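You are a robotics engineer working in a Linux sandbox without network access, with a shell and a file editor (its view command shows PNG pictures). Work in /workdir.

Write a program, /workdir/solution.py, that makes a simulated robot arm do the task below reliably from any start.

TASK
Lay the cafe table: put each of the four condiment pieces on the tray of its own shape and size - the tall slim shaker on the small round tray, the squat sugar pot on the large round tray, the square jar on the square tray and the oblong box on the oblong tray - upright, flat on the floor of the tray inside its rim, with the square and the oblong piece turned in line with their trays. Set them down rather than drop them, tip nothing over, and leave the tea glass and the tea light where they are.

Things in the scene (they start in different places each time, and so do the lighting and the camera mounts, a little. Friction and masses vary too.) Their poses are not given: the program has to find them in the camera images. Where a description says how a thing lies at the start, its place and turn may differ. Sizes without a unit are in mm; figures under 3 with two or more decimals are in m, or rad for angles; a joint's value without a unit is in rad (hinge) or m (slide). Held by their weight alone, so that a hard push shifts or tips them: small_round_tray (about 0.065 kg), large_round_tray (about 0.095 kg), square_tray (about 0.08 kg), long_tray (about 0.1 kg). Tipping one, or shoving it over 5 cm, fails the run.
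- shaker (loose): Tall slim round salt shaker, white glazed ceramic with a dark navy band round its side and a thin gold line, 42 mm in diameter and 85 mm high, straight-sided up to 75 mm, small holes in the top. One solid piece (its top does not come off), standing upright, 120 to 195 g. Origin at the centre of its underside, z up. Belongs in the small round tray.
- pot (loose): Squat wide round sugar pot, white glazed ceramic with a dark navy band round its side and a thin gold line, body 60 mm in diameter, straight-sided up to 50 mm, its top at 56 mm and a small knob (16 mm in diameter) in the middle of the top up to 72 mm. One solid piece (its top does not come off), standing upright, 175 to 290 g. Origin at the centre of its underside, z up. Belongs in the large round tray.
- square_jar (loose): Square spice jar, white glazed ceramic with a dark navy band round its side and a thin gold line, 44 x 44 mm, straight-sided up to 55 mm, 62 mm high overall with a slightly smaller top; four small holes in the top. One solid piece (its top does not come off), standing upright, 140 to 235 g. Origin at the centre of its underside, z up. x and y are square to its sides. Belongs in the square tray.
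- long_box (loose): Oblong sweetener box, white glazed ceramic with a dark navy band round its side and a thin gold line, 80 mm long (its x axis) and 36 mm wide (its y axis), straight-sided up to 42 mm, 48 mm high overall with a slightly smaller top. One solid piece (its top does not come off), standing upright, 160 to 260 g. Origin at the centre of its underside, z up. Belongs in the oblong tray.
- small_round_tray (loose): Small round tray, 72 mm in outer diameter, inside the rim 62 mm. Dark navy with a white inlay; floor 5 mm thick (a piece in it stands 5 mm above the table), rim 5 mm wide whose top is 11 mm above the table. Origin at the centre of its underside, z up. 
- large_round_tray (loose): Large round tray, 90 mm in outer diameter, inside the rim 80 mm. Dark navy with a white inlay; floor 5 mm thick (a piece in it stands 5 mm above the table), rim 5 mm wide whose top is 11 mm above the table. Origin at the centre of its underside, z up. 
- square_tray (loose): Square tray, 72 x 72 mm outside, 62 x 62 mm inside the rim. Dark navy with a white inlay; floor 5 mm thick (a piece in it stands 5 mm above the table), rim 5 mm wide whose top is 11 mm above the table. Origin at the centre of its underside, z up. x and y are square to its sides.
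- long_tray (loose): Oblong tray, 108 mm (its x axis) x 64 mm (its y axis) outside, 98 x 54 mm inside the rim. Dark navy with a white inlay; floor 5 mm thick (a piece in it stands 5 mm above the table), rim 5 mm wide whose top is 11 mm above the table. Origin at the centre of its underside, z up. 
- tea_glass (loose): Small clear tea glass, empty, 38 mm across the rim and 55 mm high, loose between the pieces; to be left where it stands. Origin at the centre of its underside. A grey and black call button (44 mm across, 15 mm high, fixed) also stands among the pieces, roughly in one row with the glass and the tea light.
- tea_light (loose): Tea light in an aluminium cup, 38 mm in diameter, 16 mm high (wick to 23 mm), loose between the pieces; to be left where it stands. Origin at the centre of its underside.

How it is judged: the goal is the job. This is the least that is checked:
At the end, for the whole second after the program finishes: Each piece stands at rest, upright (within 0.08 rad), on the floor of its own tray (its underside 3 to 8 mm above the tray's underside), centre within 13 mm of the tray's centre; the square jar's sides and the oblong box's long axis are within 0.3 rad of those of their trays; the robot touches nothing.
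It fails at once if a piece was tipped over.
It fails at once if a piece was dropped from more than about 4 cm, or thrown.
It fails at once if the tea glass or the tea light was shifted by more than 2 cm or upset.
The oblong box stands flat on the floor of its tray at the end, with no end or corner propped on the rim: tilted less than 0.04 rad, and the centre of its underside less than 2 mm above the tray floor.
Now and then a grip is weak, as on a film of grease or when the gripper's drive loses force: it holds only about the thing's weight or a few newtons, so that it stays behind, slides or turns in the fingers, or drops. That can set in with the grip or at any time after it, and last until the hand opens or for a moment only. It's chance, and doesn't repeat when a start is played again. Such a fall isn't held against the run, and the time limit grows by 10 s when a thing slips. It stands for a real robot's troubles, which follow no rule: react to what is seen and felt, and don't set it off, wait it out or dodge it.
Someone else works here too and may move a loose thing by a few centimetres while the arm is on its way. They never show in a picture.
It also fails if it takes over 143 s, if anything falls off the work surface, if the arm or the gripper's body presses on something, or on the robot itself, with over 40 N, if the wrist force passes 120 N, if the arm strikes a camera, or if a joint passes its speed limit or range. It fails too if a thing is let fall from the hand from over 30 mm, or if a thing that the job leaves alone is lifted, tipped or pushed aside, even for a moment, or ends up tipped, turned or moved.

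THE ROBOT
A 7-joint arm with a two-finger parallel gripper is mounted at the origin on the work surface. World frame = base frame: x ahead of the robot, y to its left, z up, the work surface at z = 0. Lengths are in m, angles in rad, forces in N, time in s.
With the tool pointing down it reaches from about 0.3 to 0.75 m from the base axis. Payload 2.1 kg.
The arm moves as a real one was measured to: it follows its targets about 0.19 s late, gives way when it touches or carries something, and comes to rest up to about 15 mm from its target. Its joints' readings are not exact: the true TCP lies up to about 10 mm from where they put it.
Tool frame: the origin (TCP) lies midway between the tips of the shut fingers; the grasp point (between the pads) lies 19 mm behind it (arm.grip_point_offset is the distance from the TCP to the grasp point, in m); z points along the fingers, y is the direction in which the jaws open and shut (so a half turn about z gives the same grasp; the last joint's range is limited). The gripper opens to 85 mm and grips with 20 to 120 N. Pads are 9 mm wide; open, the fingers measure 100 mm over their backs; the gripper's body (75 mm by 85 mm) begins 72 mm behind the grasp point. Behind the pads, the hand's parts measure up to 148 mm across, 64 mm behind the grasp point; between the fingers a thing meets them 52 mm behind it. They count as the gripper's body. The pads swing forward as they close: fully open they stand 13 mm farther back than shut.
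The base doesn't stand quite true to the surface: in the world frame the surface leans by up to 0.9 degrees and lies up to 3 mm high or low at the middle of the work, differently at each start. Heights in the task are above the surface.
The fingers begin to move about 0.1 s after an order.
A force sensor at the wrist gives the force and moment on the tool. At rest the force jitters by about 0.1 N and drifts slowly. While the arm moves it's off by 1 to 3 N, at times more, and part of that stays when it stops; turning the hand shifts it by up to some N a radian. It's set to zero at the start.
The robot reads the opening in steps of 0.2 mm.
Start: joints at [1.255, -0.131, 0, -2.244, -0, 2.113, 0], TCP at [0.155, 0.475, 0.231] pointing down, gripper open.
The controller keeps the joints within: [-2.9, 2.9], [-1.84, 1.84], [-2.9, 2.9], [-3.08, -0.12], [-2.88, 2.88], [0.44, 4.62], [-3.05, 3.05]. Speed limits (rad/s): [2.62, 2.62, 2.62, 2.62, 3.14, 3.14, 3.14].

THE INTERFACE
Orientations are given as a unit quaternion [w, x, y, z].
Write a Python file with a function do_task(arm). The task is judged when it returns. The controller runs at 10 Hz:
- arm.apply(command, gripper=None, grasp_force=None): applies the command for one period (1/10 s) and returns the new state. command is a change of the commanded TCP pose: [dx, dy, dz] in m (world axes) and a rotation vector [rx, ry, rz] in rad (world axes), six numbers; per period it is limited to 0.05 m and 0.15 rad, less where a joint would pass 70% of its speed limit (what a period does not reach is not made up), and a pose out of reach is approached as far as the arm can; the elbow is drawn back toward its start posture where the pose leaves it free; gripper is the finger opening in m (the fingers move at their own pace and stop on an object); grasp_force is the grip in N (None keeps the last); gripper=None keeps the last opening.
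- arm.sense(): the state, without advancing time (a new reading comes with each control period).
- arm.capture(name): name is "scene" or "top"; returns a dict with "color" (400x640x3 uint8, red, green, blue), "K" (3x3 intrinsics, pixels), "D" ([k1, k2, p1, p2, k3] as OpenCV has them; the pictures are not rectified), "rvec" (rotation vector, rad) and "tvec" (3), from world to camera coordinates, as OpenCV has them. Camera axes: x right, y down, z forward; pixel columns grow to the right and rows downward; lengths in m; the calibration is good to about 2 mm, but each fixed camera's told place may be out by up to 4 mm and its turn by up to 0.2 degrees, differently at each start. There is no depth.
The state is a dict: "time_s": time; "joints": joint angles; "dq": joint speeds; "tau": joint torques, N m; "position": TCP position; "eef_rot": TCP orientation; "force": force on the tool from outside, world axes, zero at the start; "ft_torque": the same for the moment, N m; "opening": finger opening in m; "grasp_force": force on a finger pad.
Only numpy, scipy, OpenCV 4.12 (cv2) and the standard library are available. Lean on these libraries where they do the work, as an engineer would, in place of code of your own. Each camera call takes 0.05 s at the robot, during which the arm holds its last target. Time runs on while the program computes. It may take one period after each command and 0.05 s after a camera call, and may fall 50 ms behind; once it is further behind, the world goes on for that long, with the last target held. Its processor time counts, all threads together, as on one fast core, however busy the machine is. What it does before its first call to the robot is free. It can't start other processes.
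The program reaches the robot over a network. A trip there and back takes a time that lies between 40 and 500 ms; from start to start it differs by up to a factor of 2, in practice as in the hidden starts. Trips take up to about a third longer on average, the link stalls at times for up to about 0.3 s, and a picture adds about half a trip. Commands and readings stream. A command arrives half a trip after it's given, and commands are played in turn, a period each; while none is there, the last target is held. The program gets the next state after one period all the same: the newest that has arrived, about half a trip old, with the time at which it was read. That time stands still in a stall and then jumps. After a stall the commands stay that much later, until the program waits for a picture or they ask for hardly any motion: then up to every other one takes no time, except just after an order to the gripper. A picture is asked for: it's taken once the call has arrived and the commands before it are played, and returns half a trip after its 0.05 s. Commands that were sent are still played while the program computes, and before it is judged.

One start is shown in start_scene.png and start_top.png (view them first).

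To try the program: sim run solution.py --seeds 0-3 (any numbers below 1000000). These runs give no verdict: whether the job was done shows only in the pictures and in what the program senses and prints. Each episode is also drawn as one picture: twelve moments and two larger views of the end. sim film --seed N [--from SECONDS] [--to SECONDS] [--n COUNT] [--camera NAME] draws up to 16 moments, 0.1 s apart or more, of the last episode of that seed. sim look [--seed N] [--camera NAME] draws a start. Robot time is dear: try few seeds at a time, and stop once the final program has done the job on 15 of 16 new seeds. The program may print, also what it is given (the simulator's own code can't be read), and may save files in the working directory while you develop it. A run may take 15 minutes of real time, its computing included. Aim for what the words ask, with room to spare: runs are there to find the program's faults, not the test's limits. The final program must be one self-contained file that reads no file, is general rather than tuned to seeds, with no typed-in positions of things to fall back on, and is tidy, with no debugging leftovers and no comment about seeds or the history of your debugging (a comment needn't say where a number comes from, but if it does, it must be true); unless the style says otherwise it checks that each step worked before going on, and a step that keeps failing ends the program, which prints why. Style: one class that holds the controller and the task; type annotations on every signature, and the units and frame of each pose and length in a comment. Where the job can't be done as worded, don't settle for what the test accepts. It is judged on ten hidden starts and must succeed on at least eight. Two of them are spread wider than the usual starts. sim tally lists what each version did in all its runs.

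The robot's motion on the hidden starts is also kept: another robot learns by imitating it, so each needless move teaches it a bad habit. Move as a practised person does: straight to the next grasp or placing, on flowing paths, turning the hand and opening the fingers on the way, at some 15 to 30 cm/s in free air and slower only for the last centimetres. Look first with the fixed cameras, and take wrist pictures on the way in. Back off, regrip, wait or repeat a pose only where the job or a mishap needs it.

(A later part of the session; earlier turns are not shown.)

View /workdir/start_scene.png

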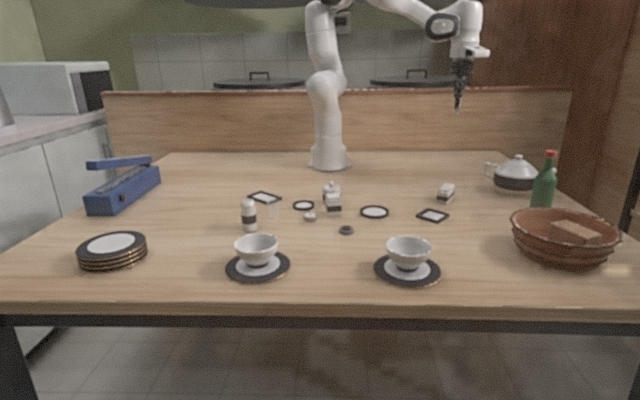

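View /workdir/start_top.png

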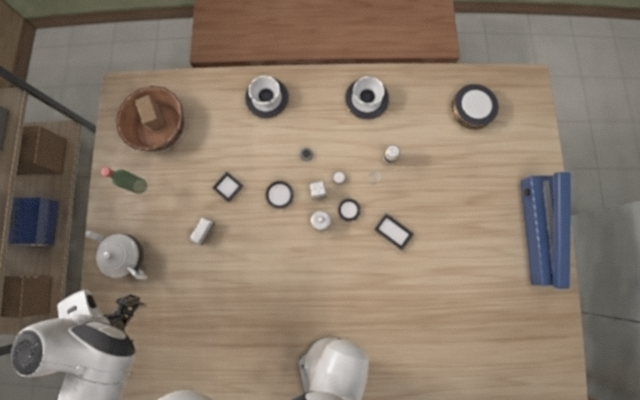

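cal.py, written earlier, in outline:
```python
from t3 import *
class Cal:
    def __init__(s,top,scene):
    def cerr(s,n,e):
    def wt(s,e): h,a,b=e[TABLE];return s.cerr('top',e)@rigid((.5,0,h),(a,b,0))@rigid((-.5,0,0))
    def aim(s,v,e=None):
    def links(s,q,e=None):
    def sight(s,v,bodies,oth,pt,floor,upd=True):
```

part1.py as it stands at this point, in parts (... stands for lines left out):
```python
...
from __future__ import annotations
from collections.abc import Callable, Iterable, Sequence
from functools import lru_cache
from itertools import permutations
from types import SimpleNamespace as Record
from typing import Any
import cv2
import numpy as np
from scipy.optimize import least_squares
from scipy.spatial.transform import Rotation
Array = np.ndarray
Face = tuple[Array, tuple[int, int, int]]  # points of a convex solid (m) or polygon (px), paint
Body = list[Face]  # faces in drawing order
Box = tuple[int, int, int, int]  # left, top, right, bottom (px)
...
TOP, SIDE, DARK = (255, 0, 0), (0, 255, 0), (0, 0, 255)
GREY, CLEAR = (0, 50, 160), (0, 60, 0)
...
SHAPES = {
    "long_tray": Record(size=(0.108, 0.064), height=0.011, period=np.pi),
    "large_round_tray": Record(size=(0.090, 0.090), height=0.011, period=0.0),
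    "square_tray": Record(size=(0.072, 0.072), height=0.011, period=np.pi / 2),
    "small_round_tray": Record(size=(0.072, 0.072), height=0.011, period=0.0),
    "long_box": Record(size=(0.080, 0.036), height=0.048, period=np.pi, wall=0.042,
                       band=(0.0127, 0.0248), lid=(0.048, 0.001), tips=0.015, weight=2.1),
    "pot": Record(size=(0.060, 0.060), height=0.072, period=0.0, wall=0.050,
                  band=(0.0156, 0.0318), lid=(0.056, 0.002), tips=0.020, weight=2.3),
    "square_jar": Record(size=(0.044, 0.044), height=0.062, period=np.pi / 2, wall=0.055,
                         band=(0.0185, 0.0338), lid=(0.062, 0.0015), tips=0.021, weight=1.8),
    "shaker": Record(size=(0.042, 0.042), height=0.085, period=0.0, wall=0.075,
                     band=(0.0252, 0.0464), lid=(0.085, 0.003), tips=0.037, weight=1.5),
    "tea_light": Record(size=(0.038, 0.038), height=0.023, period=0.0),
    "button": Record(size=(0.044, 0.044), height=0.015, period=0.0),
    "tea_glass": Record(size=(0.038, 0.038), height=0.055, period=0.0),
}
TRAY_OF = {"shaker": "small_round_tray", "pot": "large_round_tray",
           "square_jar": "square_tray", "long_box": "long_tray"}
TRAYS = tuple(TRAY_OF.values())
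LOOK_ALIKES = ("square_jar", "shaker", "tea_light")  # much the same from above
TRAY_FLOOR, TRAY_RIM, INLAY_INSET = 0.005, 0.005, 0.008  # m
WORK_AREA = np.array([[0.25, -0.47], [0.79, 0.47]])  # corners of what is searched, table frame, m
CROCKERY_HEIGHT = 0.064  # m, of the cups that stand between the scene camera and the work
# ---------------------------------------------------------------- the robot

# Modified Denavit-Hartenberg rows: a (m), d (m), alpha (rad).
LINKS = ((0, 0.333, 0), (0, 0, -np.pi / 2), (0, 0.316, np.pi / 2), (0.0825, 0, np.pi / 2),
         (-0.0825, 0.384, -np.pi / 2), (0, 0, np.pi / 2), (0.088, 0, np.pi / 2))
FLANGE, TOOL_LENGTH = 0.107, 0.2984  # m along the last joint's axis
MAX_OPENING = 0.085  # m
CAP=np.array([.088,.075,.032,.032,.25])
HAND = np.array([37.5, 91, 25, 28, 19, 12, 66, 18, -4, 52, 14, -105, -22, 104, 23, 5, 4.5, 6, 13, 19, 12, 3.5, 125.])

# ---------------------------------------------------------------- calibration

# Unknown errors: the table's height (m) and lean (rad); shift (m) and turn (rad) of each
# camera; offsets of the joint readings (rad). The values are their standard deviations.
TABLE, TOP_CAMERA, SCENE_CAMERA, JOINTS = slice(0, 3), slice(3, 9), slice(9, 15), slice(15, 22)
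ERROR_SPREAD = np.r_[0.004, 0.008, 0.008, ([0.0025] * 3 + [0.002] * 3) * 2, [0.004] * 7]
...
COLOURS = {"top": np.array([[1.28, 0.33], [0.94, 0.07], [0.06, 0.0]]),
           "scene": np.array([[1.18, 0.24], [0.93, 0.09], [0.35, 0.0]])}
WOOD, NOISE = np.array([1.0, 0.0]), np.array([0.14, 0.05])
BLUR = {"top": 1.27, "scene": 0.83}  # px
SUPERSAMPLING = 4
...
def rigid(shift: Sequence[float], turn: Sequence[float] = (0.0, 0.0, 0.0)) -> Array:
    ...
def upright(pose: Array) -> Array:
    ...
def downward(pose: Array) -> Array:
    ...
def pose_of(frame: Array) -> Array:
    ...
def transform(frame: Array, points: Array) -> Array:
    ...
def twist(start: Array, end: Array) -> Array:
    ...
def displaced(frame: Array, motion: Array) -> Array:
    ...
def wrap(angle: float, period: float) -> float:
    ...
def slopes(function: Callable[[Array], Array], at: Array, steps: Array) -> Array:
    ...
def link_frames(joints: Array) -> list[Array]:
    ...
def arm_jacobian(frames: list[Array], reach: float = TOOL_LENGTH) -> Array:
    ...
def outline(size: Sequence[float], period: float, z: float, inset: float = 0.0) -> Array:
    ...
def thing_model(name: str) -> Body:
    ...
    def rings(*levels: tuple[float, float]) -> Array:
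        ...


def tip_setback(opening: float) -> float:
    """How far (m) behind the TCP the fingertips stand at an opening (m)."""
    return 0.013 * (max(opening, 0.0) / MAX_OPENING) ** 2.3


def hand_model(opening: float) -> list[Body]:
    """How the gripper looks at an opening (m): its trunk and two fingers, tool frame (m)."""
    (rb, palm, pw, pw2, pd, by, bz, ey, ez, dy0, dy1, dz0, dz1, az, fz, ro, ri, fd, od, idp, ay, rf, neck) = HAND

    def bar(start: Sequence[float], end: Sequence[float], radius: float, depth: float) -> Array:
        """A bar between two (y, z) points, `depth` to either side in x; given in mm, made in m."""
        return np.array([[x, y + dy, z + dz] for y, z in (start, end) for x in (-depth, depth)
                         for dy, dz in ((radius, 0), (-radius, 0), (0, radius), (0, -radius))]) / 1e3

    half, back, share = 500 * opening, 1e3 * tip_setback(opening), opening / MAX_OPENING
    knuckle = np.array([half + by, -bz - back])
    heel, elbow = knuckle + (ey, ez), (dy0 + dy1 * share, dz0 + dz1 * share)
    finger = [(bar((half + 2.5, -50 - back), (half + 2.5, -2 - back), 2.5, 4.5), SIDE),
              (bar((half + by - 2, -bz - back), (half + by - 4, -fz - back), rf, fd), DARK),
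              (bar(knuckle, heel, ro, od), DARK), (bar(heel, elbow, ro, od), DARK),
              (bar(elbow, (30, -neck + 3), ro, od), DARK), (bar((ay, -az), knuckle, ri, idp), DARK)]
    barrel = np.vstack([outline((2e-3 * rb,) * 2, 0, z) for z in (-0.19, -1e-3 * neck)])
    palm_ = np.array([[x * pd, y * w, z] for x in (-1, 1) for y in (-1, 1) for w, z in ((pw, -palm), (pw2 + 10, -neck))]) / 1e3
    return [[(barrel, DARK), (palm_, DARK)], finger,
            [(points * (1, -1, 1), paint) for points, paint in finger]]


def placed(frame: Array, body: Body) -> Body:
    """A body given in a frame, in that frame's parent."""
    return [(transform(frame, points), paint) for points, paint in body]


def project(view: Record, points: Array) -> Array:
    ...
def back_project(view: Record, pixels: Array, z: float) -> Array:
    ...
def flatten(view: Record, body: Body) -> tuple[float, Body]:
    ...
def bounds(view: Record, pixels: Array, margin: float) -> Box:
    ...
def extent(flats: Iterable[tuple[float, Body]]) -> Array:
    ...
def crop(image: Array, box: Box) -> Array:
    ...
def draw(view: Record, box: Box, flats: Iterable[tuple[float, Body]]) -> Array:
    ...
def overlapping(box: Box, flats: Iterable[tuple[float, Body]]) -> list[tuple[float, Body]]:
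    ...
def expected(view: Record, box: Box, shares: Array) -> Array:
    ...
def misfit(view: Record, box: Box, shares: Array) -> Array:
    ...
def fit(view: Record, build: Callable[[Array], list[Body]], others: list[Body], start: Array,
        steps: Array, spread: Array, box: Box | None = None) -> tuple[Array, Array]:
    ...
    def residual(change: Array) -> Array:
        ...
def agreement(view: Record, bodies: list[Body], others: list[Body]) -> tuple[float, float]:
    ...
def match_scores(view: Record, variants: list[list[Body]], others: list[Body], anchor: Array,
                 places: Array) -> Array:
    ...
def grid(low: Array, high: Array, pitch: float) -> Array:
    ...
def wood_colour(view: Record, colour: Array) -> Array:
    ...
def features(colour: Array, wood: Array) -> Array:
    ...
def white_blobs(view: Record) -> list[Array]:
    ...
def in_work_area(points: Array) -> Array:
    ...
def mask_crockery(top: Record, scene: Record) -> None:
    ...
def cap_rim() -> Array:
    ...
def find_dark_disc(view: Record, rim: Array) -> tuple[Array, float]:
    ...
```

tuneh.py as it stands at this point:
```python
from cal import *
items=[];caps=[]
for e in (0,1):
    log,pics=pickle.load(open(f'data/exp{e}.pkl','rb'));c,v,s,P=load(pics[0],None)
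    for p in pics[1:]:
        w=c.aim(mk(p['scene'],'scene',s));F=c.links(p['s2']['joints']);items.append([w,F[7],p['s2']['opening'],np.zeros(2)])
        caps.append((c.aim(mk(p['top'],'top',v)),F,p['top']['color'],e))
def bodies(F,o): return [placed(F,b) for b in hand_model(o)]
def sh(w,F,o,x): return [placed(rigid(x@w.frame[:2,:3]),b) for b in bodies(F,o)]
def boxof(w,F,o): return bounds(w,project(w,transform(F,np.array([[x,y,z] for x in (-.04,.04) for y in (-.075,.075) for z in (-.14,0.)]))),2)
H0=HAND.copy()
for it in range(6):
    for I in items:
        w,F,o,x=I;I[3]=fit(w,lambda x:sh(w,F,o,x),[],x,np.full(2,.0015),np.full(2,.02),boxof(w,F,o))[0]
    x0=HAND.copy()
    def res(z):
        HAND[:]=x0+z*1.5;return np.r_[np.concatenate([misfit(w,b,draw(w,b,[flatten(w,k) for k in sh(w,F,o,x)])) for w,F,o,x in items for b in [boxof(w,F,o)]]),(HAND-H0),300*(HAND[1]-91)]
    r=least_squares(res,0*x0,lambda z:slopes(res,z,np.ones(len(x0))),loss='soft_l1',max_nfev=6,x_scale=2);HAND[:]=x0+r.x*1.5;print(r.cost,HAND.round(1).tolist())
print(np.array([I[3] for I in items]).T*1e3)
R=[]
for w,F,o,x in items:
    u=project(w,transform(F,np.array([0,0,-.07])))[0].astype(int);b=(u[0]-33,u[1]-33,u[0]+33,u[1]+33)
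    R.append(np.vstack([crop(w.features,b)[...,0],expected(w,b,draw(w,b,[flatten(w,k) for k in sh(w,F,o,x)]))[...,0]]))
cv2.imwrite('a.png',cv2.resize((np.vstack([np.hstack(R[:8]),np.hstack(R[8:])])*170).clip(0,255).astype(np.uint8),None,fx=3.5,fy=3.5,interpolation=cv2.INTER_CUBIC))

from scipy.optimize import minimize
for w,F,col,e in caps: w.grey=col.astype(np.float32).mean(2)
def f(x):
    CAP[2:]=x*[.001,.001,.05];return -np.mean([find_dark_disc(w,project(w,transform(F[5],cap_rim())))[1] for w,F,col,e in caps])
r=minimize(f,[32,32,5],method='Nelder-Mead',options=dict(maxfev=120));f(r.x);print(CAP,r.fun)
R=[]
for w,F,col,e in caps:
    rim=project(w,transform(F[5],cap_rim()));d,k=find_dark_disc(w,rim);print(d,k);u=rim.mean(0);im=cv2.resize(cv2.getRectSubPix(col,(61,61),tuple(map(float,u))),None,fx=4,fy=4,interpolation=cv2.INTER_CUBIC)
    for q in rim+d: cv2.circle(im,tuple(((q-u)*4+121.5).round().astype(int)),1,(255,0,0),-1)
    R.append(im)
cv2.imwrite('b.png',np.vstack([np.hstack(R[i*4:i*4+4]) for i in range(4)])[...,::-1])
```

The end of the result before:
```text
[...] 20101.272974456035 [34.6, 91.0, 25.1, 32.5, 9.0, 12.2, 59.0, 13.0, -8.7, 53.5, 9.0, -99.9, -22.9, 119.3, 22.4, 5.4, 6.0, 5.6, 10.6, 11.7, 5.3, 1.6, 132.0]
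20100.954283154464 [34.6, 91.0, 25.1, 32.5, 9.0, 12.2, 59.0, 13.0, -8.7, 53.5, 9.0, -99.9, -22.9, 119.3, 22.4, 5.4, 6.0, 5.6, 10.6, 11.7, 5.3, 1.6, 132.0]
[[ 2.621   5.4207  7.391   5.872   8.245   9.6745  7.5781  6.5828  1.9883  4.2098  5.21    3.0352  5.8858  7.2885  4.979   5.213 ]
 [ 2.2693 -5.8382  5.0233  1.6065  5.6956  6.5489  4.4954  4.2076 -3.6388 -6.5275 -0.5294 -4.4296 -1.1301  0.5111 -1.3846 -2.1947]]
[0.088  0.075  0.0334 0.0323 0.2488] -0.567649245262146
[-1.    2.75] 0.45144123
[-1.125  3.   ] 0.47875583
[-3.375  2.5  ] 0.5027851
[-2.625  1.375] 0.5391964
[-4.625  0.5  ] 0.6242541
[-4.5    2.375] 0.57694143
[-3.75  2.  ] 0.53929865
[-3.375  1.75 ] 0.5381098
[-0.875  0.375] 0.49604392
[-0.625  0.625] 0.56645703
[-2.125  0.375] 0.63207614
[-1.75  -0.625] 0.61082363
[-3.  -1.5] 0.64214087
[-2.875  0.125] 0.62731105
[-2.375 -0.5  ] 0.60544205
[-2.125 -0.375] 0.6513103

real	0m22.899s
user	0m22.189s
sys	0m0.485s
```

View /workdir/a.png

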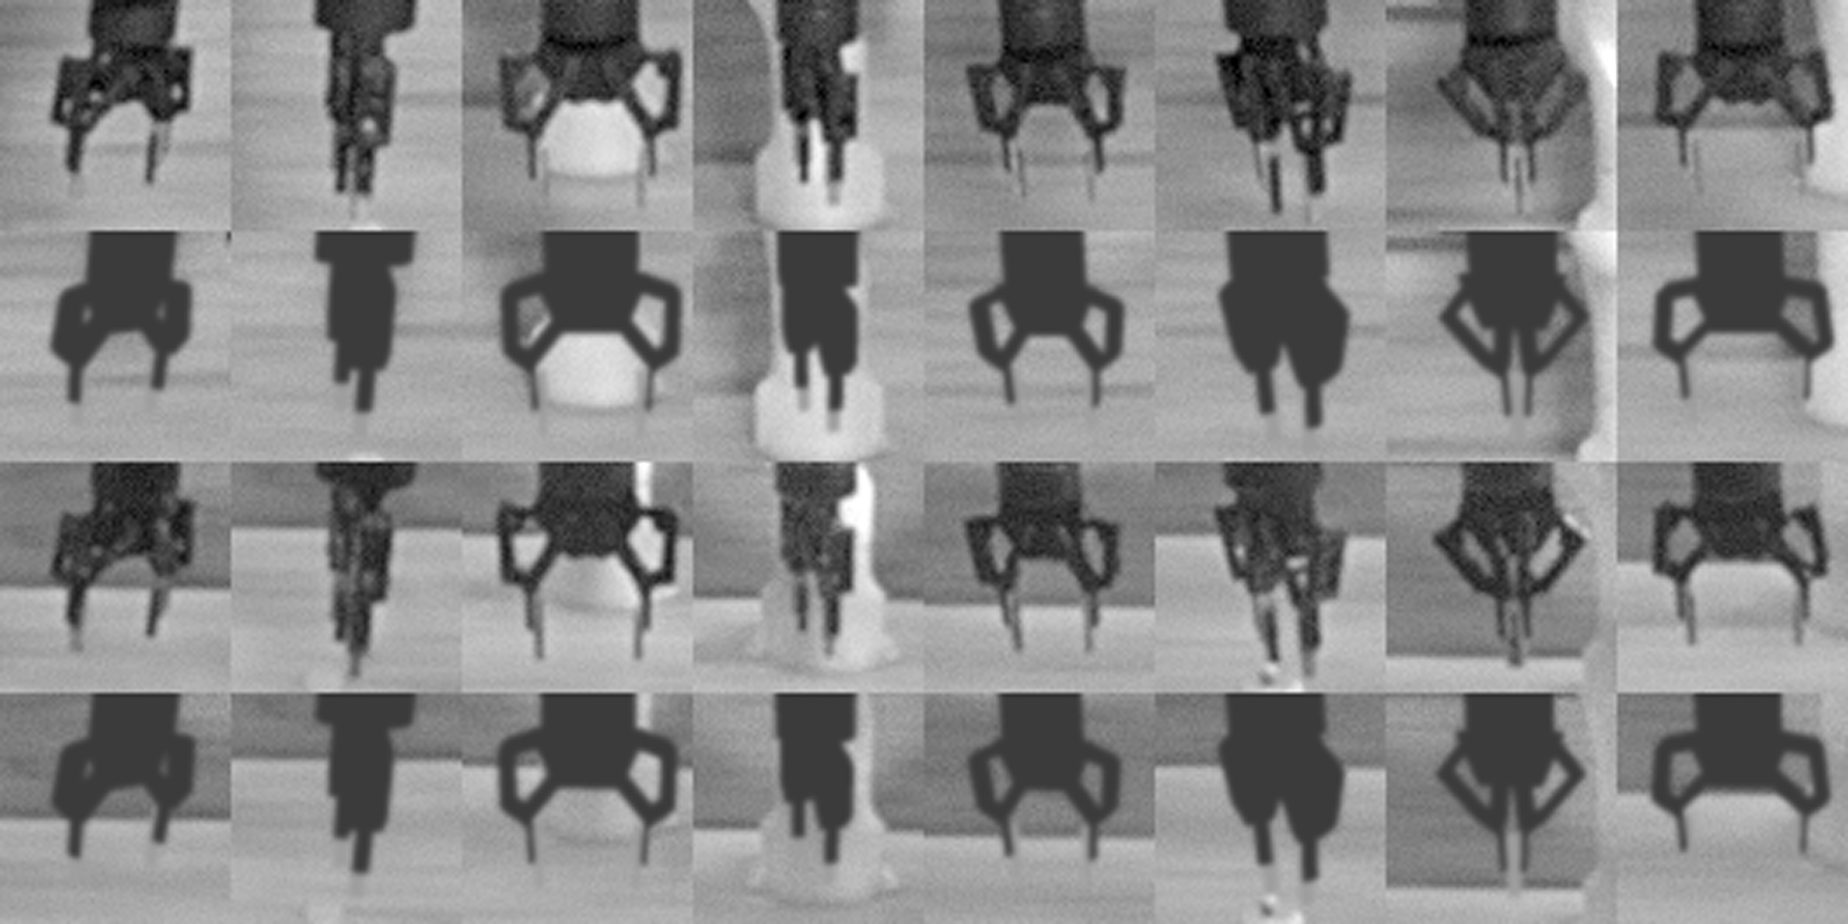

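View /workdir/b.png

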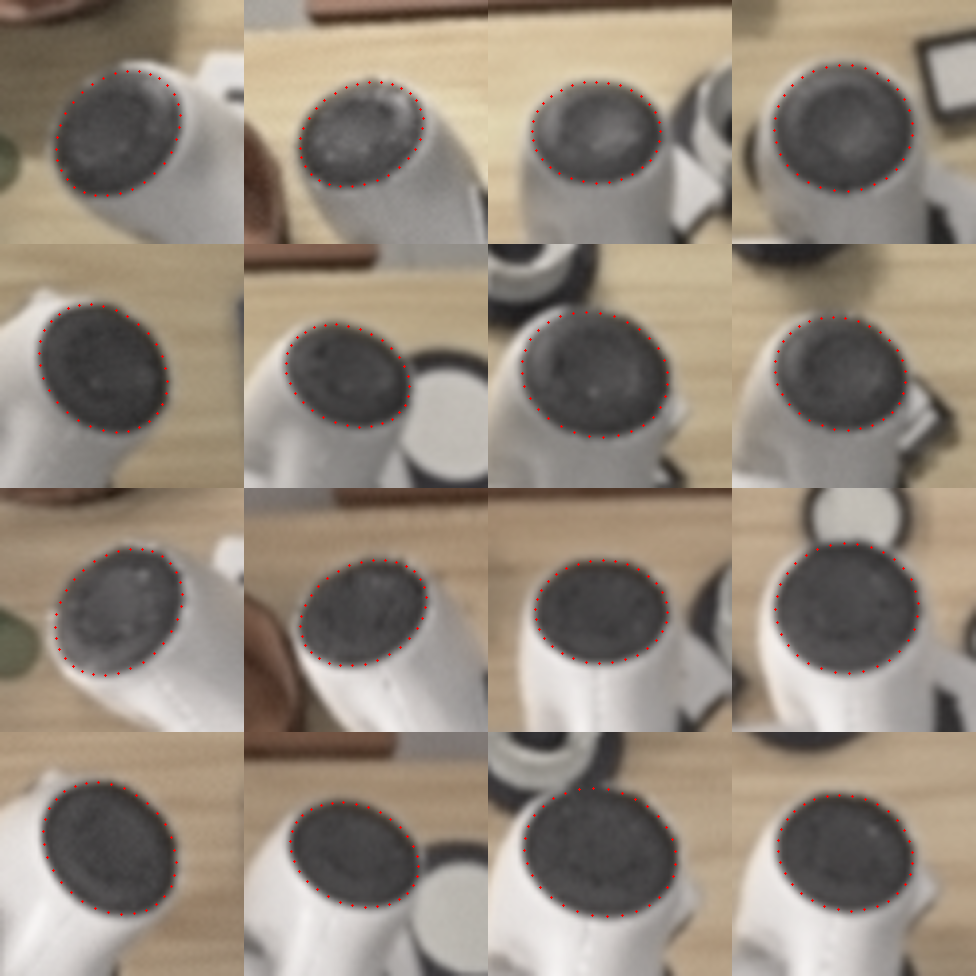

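```bash
cd /workdir; python - <<'E'
s=open('part1.py').read()
a=s.index("def hand_model");b=s.index("def placed")
s=s[:a]+'''def hand_model(opening: float) -> list[Body]:
    """How the gripper looks at an opening (m): its trunk and two fingers, tool frame (m)."""
    rb, palm, neck, pw, pd, pw2, pd2 = HAND[:7]
    half, back, share = 500 * opening, 1e3 * tip_setback(opening), opening / MAX_OPENING
    H = HAND[7:]
    def slab(corners, depth):
        return np.array([[x, y, z] for y, z in corners for x in (-depth, depth)]) / 1e3
    m = np.array([half, -back])
    e = np.array([H[0] * share + H[1] * share ** 2, H[2] * share + H[3] * share ** 2])
    P = H[4:34].reshape(-1, 2); D = H[34:]
    finger = [(slab([m + (0, -50), m + (5, -50), m + (0, -1), m + (2, -1)], 4.5), SIDE),
              (slab([m + P[0], m + P[1], m + P[2], m + P[3]], D[0]), DARK),
              (slab([m + P[2], m + P[4], m + P[5]], D[1]), DARK),
              (slab([m + P[4], m + P[6], e + P[7], e + P[8]], D[2]), DARK),
              (slab([e + P[7], e + P[9], P[10], P[11]], D[3]), DARK),
              (slab([m + P[2], m + P[12], P[13], P[14]], D[4]), DARK)]
    barrel = np.vstack([outline((2e-3 * rb,) * 2, 0, z) for z in (-0.19, -1e-3 * neck)])
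    palm_ = np.r_[slab([(-pw, -palm), (pw, -palm)], pd), slab([(-pw2, -neck + 10), (pw2, -neck + 10), (0, -neck - 10)], pd2)]
    return [[(barrel, DARK), (palm_, DARK)], finger,
            [(points * (1, -1, 1), paint) for points, paint in finger]]


'''+s[b:]
a=s.index("HAND = ");b=s.index("\n",a)
s=s[:a]+"HAND = np.array([36,91,132,25,14,40,20, 25,-15,-25,0, 6,-22,10,-22, 6,-58,13,-58, 31,-62,12,-72, 21,-66, 60,-103,50,-101, 54,-95,30,-125,30,-116, 14,-62,8,-105,20,-115, 6,12,9,8,17.])"+s[b:]
s=s.replace("CAP=np.array([.088,.075,.032,.032,.25])","CAP=np.array([.088,.075,.0334,.0323,.25])")
open('part1.py','w').write(s)
s=open('tuneh.py').read()
s=s[:s.index("from scipy.optimize import minimize")].replace("max_nfev=6","max_nfev=12").replace("z*1.5","z*2").replace("r.x*1.5","r.x*2")
open('tuneh.py','w').write(s)
E
time OPENBLAS_NUM_THREADS=1 python tuneh.py
```

View /workdir/a.png

```text
9 [4682. 4826. 3305. 2553. 4682.  748.  341.  332.  332.]
9 [5399. 3966. 3356. 2500. 5156. 1435.  458.  277.  277.]
19018.80993684297 [35.3, 91.0, 140.3, 25.0, 13.6, 41.9, 7.3, 22.2, -16.6, -25.8, 0.0, 9.2, -18.7, 11.4, -24.7, 6.7, -54.0, 12.6, -57.9, 30.0, -62.3, 16.9, -69.4, 22.0, -67.9, 60.2, -103.3, 47.6, -101.5, 50.7, -83.8, 33.8, -125.6, 27.7, -124.9, 12.2, -60.0, -2.2, -127.3, 20.2, -115.3, 5.1, 8.6, 10.6, 1.5, 11.5]
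18905.90910916011 [35.3, 91.0, 141.5, 25.6, 14.3, 41.2, 7.3, 20.9, -16.0, -26.7, 0.4, 9.1, -18.9, 11.3, -23.6, 6.8, -54.0, 12.7, -58.0, 30.0, -62.3, 17.2, -69.3, 21.8, -68.8, 60.7, -103.1, 48.4, -101.0, 50.1, -84.5, 34.9, -125.7, 26.6, -124.3, 12.4, -59.6, -1.8, -126.6, 19.7, -115.5, 5.1, 8.5, 10.7, 0.8, 11.5]
18877.194099733628 [35.3, 91.0, 141.5, 25.6, 14.3, 41.2, 7.3, 20.9, -16.0, -26.7, 0.4, 9.1, -18.9, 11.3, -23.6, 6.8, -54.0, 12.7, -58.0, 30.0, -62.3, 17.2, -69.3, 21.8, -68.8, 60.7, -103.1, 48.4, -101.0, 50.1, -84.5, 34.9, -125.7, 26.6, -124.3, 12.4, -59.6, -1.8, -126.6, 19.7, -115.5, 5.1, 8.5, 10.7, 0.8, 11.5]
18872.260255940568 [35.3, 91.0, 141.5, 25.6, 14.3, 41.2, 7.3, 20.9, -16.0, -26.7, 0.4, 9.1, -18.9, 11.3, -23.6, 6.8, -54.0, 12.7, -58.0, 30.0, -62.3, 17.2, -69.3, 21.8, -68.8, 60.7, -103.1, 48.4, -101.0, 50.1, -84.5, 34.9, -125.7, 26.6, -124.3, 12.4, -59.6, -1.8, -126.6, 19.7, -115.5, 5.1, 8.5, 10.7, 0.8, 11.5]
18871.868578087677 [35.3, 91.0, 141.5, 25.6, 14.3, 41.2, 7.3, 20.9, -16.0, -26.7, 0.4, 9.1, -18.9, 11.3, -23.6, 6.8, -54.0, 12.7, -58.0, 30.0, -62.3, 17.2, -69.3, 21.8, -68.8, 60.7, -103.1, 48.4, -101.0, 50.1, -84.5, 34.9, -125.7, 26.6, -124.3, 12.4, -59.6, -1.8, -126.6, 19.7, -115.5, 5.1, 8.5, 10.7, 0.8, 11.5]
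18871.802759451726 [35.3, 91.0, 141.5, 25.6, 14.3, 41.2, 7.3, 20.9, -16.0, -26.7, 0.4, 9.1, -18.9, 11.3, -23.6, 6.8, -54.0, 12.7, -58.0, 30.0, -62.3, 17.2, -69.3, 21.8, -68.8, 60.7, -103.1, 48.4, -101.0, 50.1, -84.5, 34.9, -125.7, 26.6, -124.3, 12.4, -59.6, -1.8, -126.6, 19.7, -115.5, 5.1, 8.5, 10.7, 0.8, 11.5]
[[ 2.7252  4.9529  7.4067  5.7591  8.1972  9.5764  7.5108  6.81    2.033   3.9619  5.3448  3.1462  5.7686  7.136   4.9982  5.1483]
 [ 1.3385  2.0104  3.7129  1.6286  4.4466  4.931   3.3769  2.7405 -4.7561 -2.9939 -2.1808 -4.2147 -2.6537 -0.9996 -2.978  -3.7813]]

real	0m41.315s
user	0m38.963s
sys	0m2.186s
```

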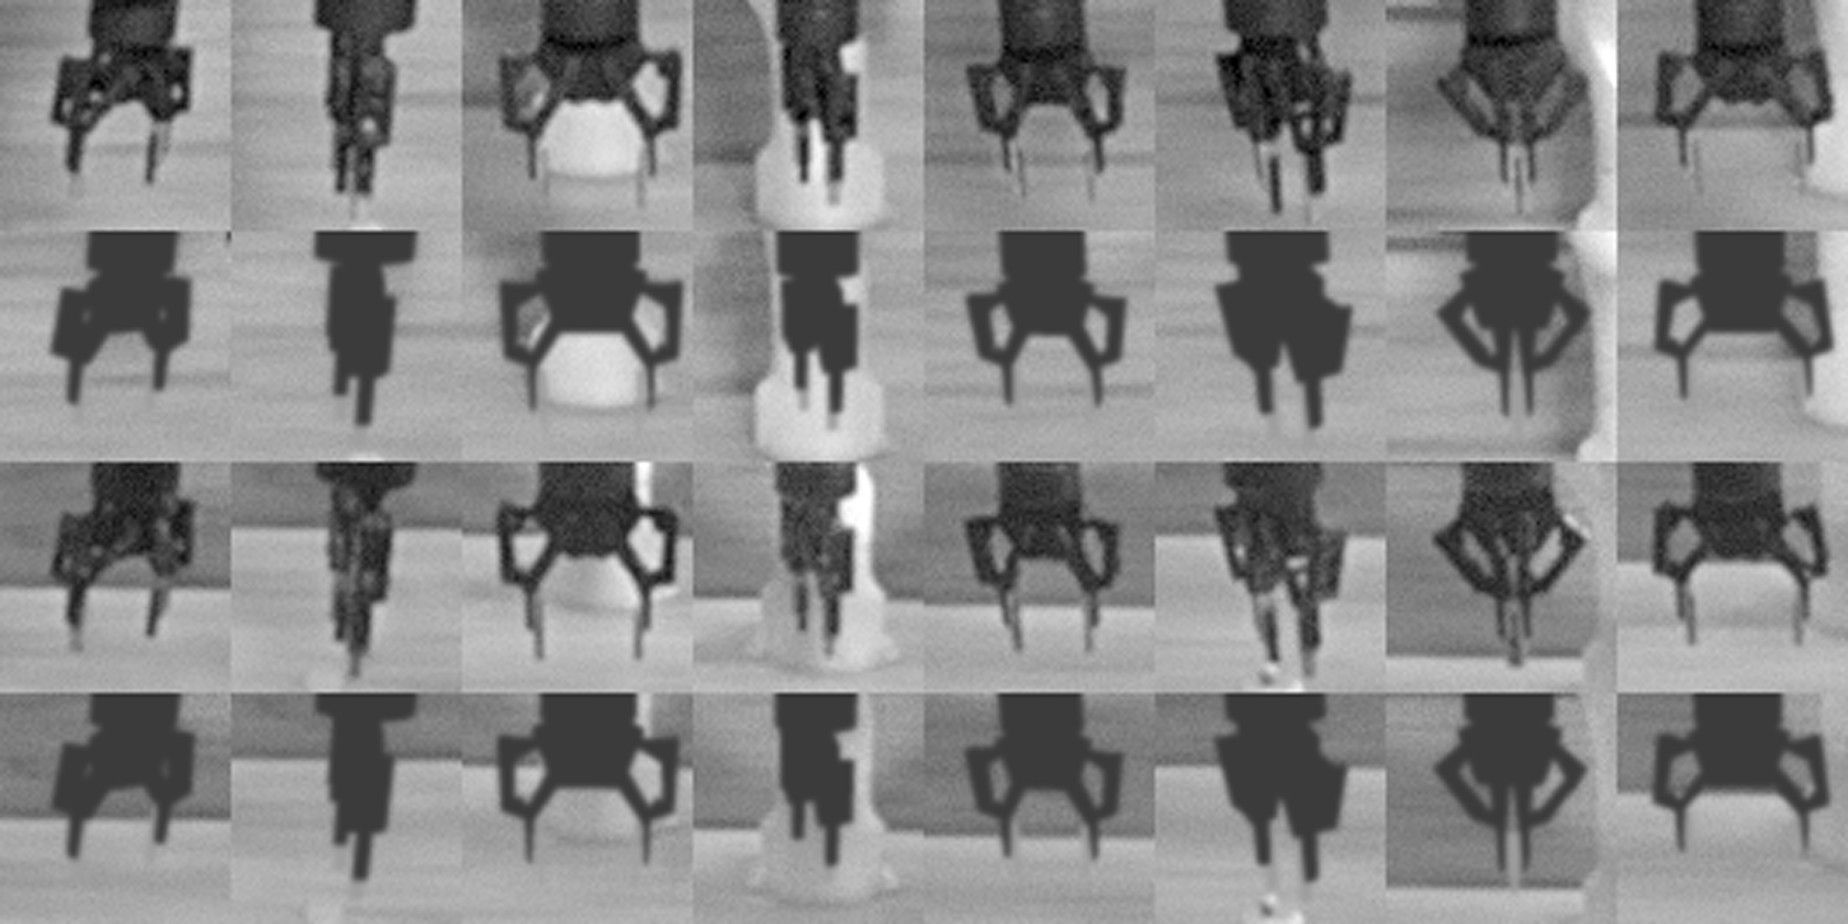

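```bash
cd /workdir; cat > tg.py <<'E'
from cal import *
from scipy.ndimage import median_filter,gaussian_filter
PS=pickle.load(open('data/P.pkl','rb'));R=[]
pl=grid(*WORK_AREA,.004);shape=(len(np.arange(.25,.79,.004)),-1)
def glass_scores(view,others,places):
    box=bounds(view,project(view,np.r_[places,places+(0,0,.055)]),0)
    cover=draw(view,box,[flatten(view,b) for b in others]).sum(2)
    free=crop(view.seen,box)*(cv2.dilate(cover,np.ones((3,3)))<.05)
    blue=crop(view.features,box)[...,1]*free
    blue=np.clip(blue-cv2.blur(np.clip(blue,-.03,.03),(61,1))/(cv2.blur(free,(61,1))+1e-3),-.05,.05)*free
    w=int(round(.034*view.K[0,0]/np.linalg.norm(view.frame[:3,3]+view.frame[:3,0]*.5)))
    k=cv2.getStructuringElement(cv2.MORPH_ELLIPSE,(w|1,w|1 if view.name=='top' else int(w*1.7)|1)).astype(np.float32)
    m=cv2.filter2D(blue.astype(np.float32),-1,k/k.sum())
    return cv2.remap(m,(project(view,places+(0,0,.028))-box[:2]).astype(np.float32)[None],None,cv2.INTER_LINEAR)[0]
for i in range(12):
    d=pickle.load(open(f'data/start{i}.pkl','rb'));c,v,s,P=load({'top':d['top0'],'scene':d['scene0']},PS[i])
    oth=[body(k,p) for k,p in P.items()];an=np.array([.5,0,0.])
    free=in_work_area(pl)&(np.min([np.linalg.norm(pl-p[:3],axis=1) for p in P.values()],0)>.045)
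    sc=match_scores(v,[[body('button',np.r_[an,0])]],oth,an,pl)[0];j=np.where(free,sc,-1e9).argmax();P['button']=fitp(v,'button',np.r_[pl[j],0],oth)
    oth.append(body('button',P['button']));free&=np.linalg.norm(pl-P['button'][:3],axis=1)>.04
    a,b=[glass_scores(w,oth,pl)*free for w in (v,s)];t=a+b;j=t.argmax();far=np.linalg.norm(pl-pl[j],axis=1)>.05
    u=P['button']-P['tea_light'];u=u[:2]/np.linalg.norm(u[:2])
    print(i,pl[j,:2],P['button'][:2],P['tea_light'][:2],np.round([a[j],b[j],t[j],t[far].max(),a[far].max()],3))
    im=cv2.resize(d['top0']['color'][110:270,170:470],None,fx=2,fy=2,interpolation=cv2.INTER_CUBIC)
    for q in (pl[j],P['button'][:3]): cv2.circle(im,tuple(((project(v,q+(0,0,.02))[0]-(170,110))*2).astype(int)),22,(255,0,0))
    R.append(im)
cv2.imwrite('a.png',np.vstack([np.hstack(R[r*3:r*3+3]) for r in range(4)])[...,::-1])
E
OPENBLAS_NUM_THREADS=1 python tg.py
```

View /workdir/a.png

```text
0 [ 0.694 -0.158] [0.5441 0.1831] [ 0.4833 -0.0081] [0.048 0.03  0.078 0.021 0.011]
1 [0.526 0.218] [0.5018 0.1487] [ 0.5189 -0.2005] [0.014 0.042 0.056 0.033 0.015]
2 [0.546 0.022] [0.5713 0.0891] [ 0.5727 -0.1818] [0.04  0.048 0.088 0.033 0.018]
3 [ 0.566 -0.222] [0.5651 0.0304] [0.568  0.1685] [0.048 0.047 0.096 0.037 0.013]
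4 [0.518 0.15 ] [ 0.5832 -0.2139] [0.5041 0.0431] [0.044 0.045 0.089 0.035 0.016]
5 [0.59 0.21] [ 0.4069 -0.1369] [ 0.562  -0.1871] [0.017 0.029 0.045 0.023 0.016]
6 [0.562 0.206] [ 0.566  -0.1779] [ 0.5315 -0.0326] [0.038 0.026 0.064 0.022 0.012]
7 [0.562 0.046] [ 0.5974 -0.2059] [0.5243 0.1512] [0.045 0.015 0.06  0.017 0.016]
8 [ 0.514 -0.162] [0.5254 0.1272] [ 0.5773 -0.003 ] [0.048 0.029 0.077 0.022 0.009]
9 [0.526 0.038] [ 0.5232 -0.1681] [0.6728 0.3055] [0.018 0.033 0.051 0.03  0.016]
10 [0.49  0.134] [ 0.6524 -0.1208] [ 0.5629 -0.2359] [0.037 0.048 0.085 0.041 0.011]
11 [0.574 0.154] [ 0.5086 -0.217 ] [ 0.4182 -0.0095] [0.034 0.017 0.051 0.014 0.012]
```

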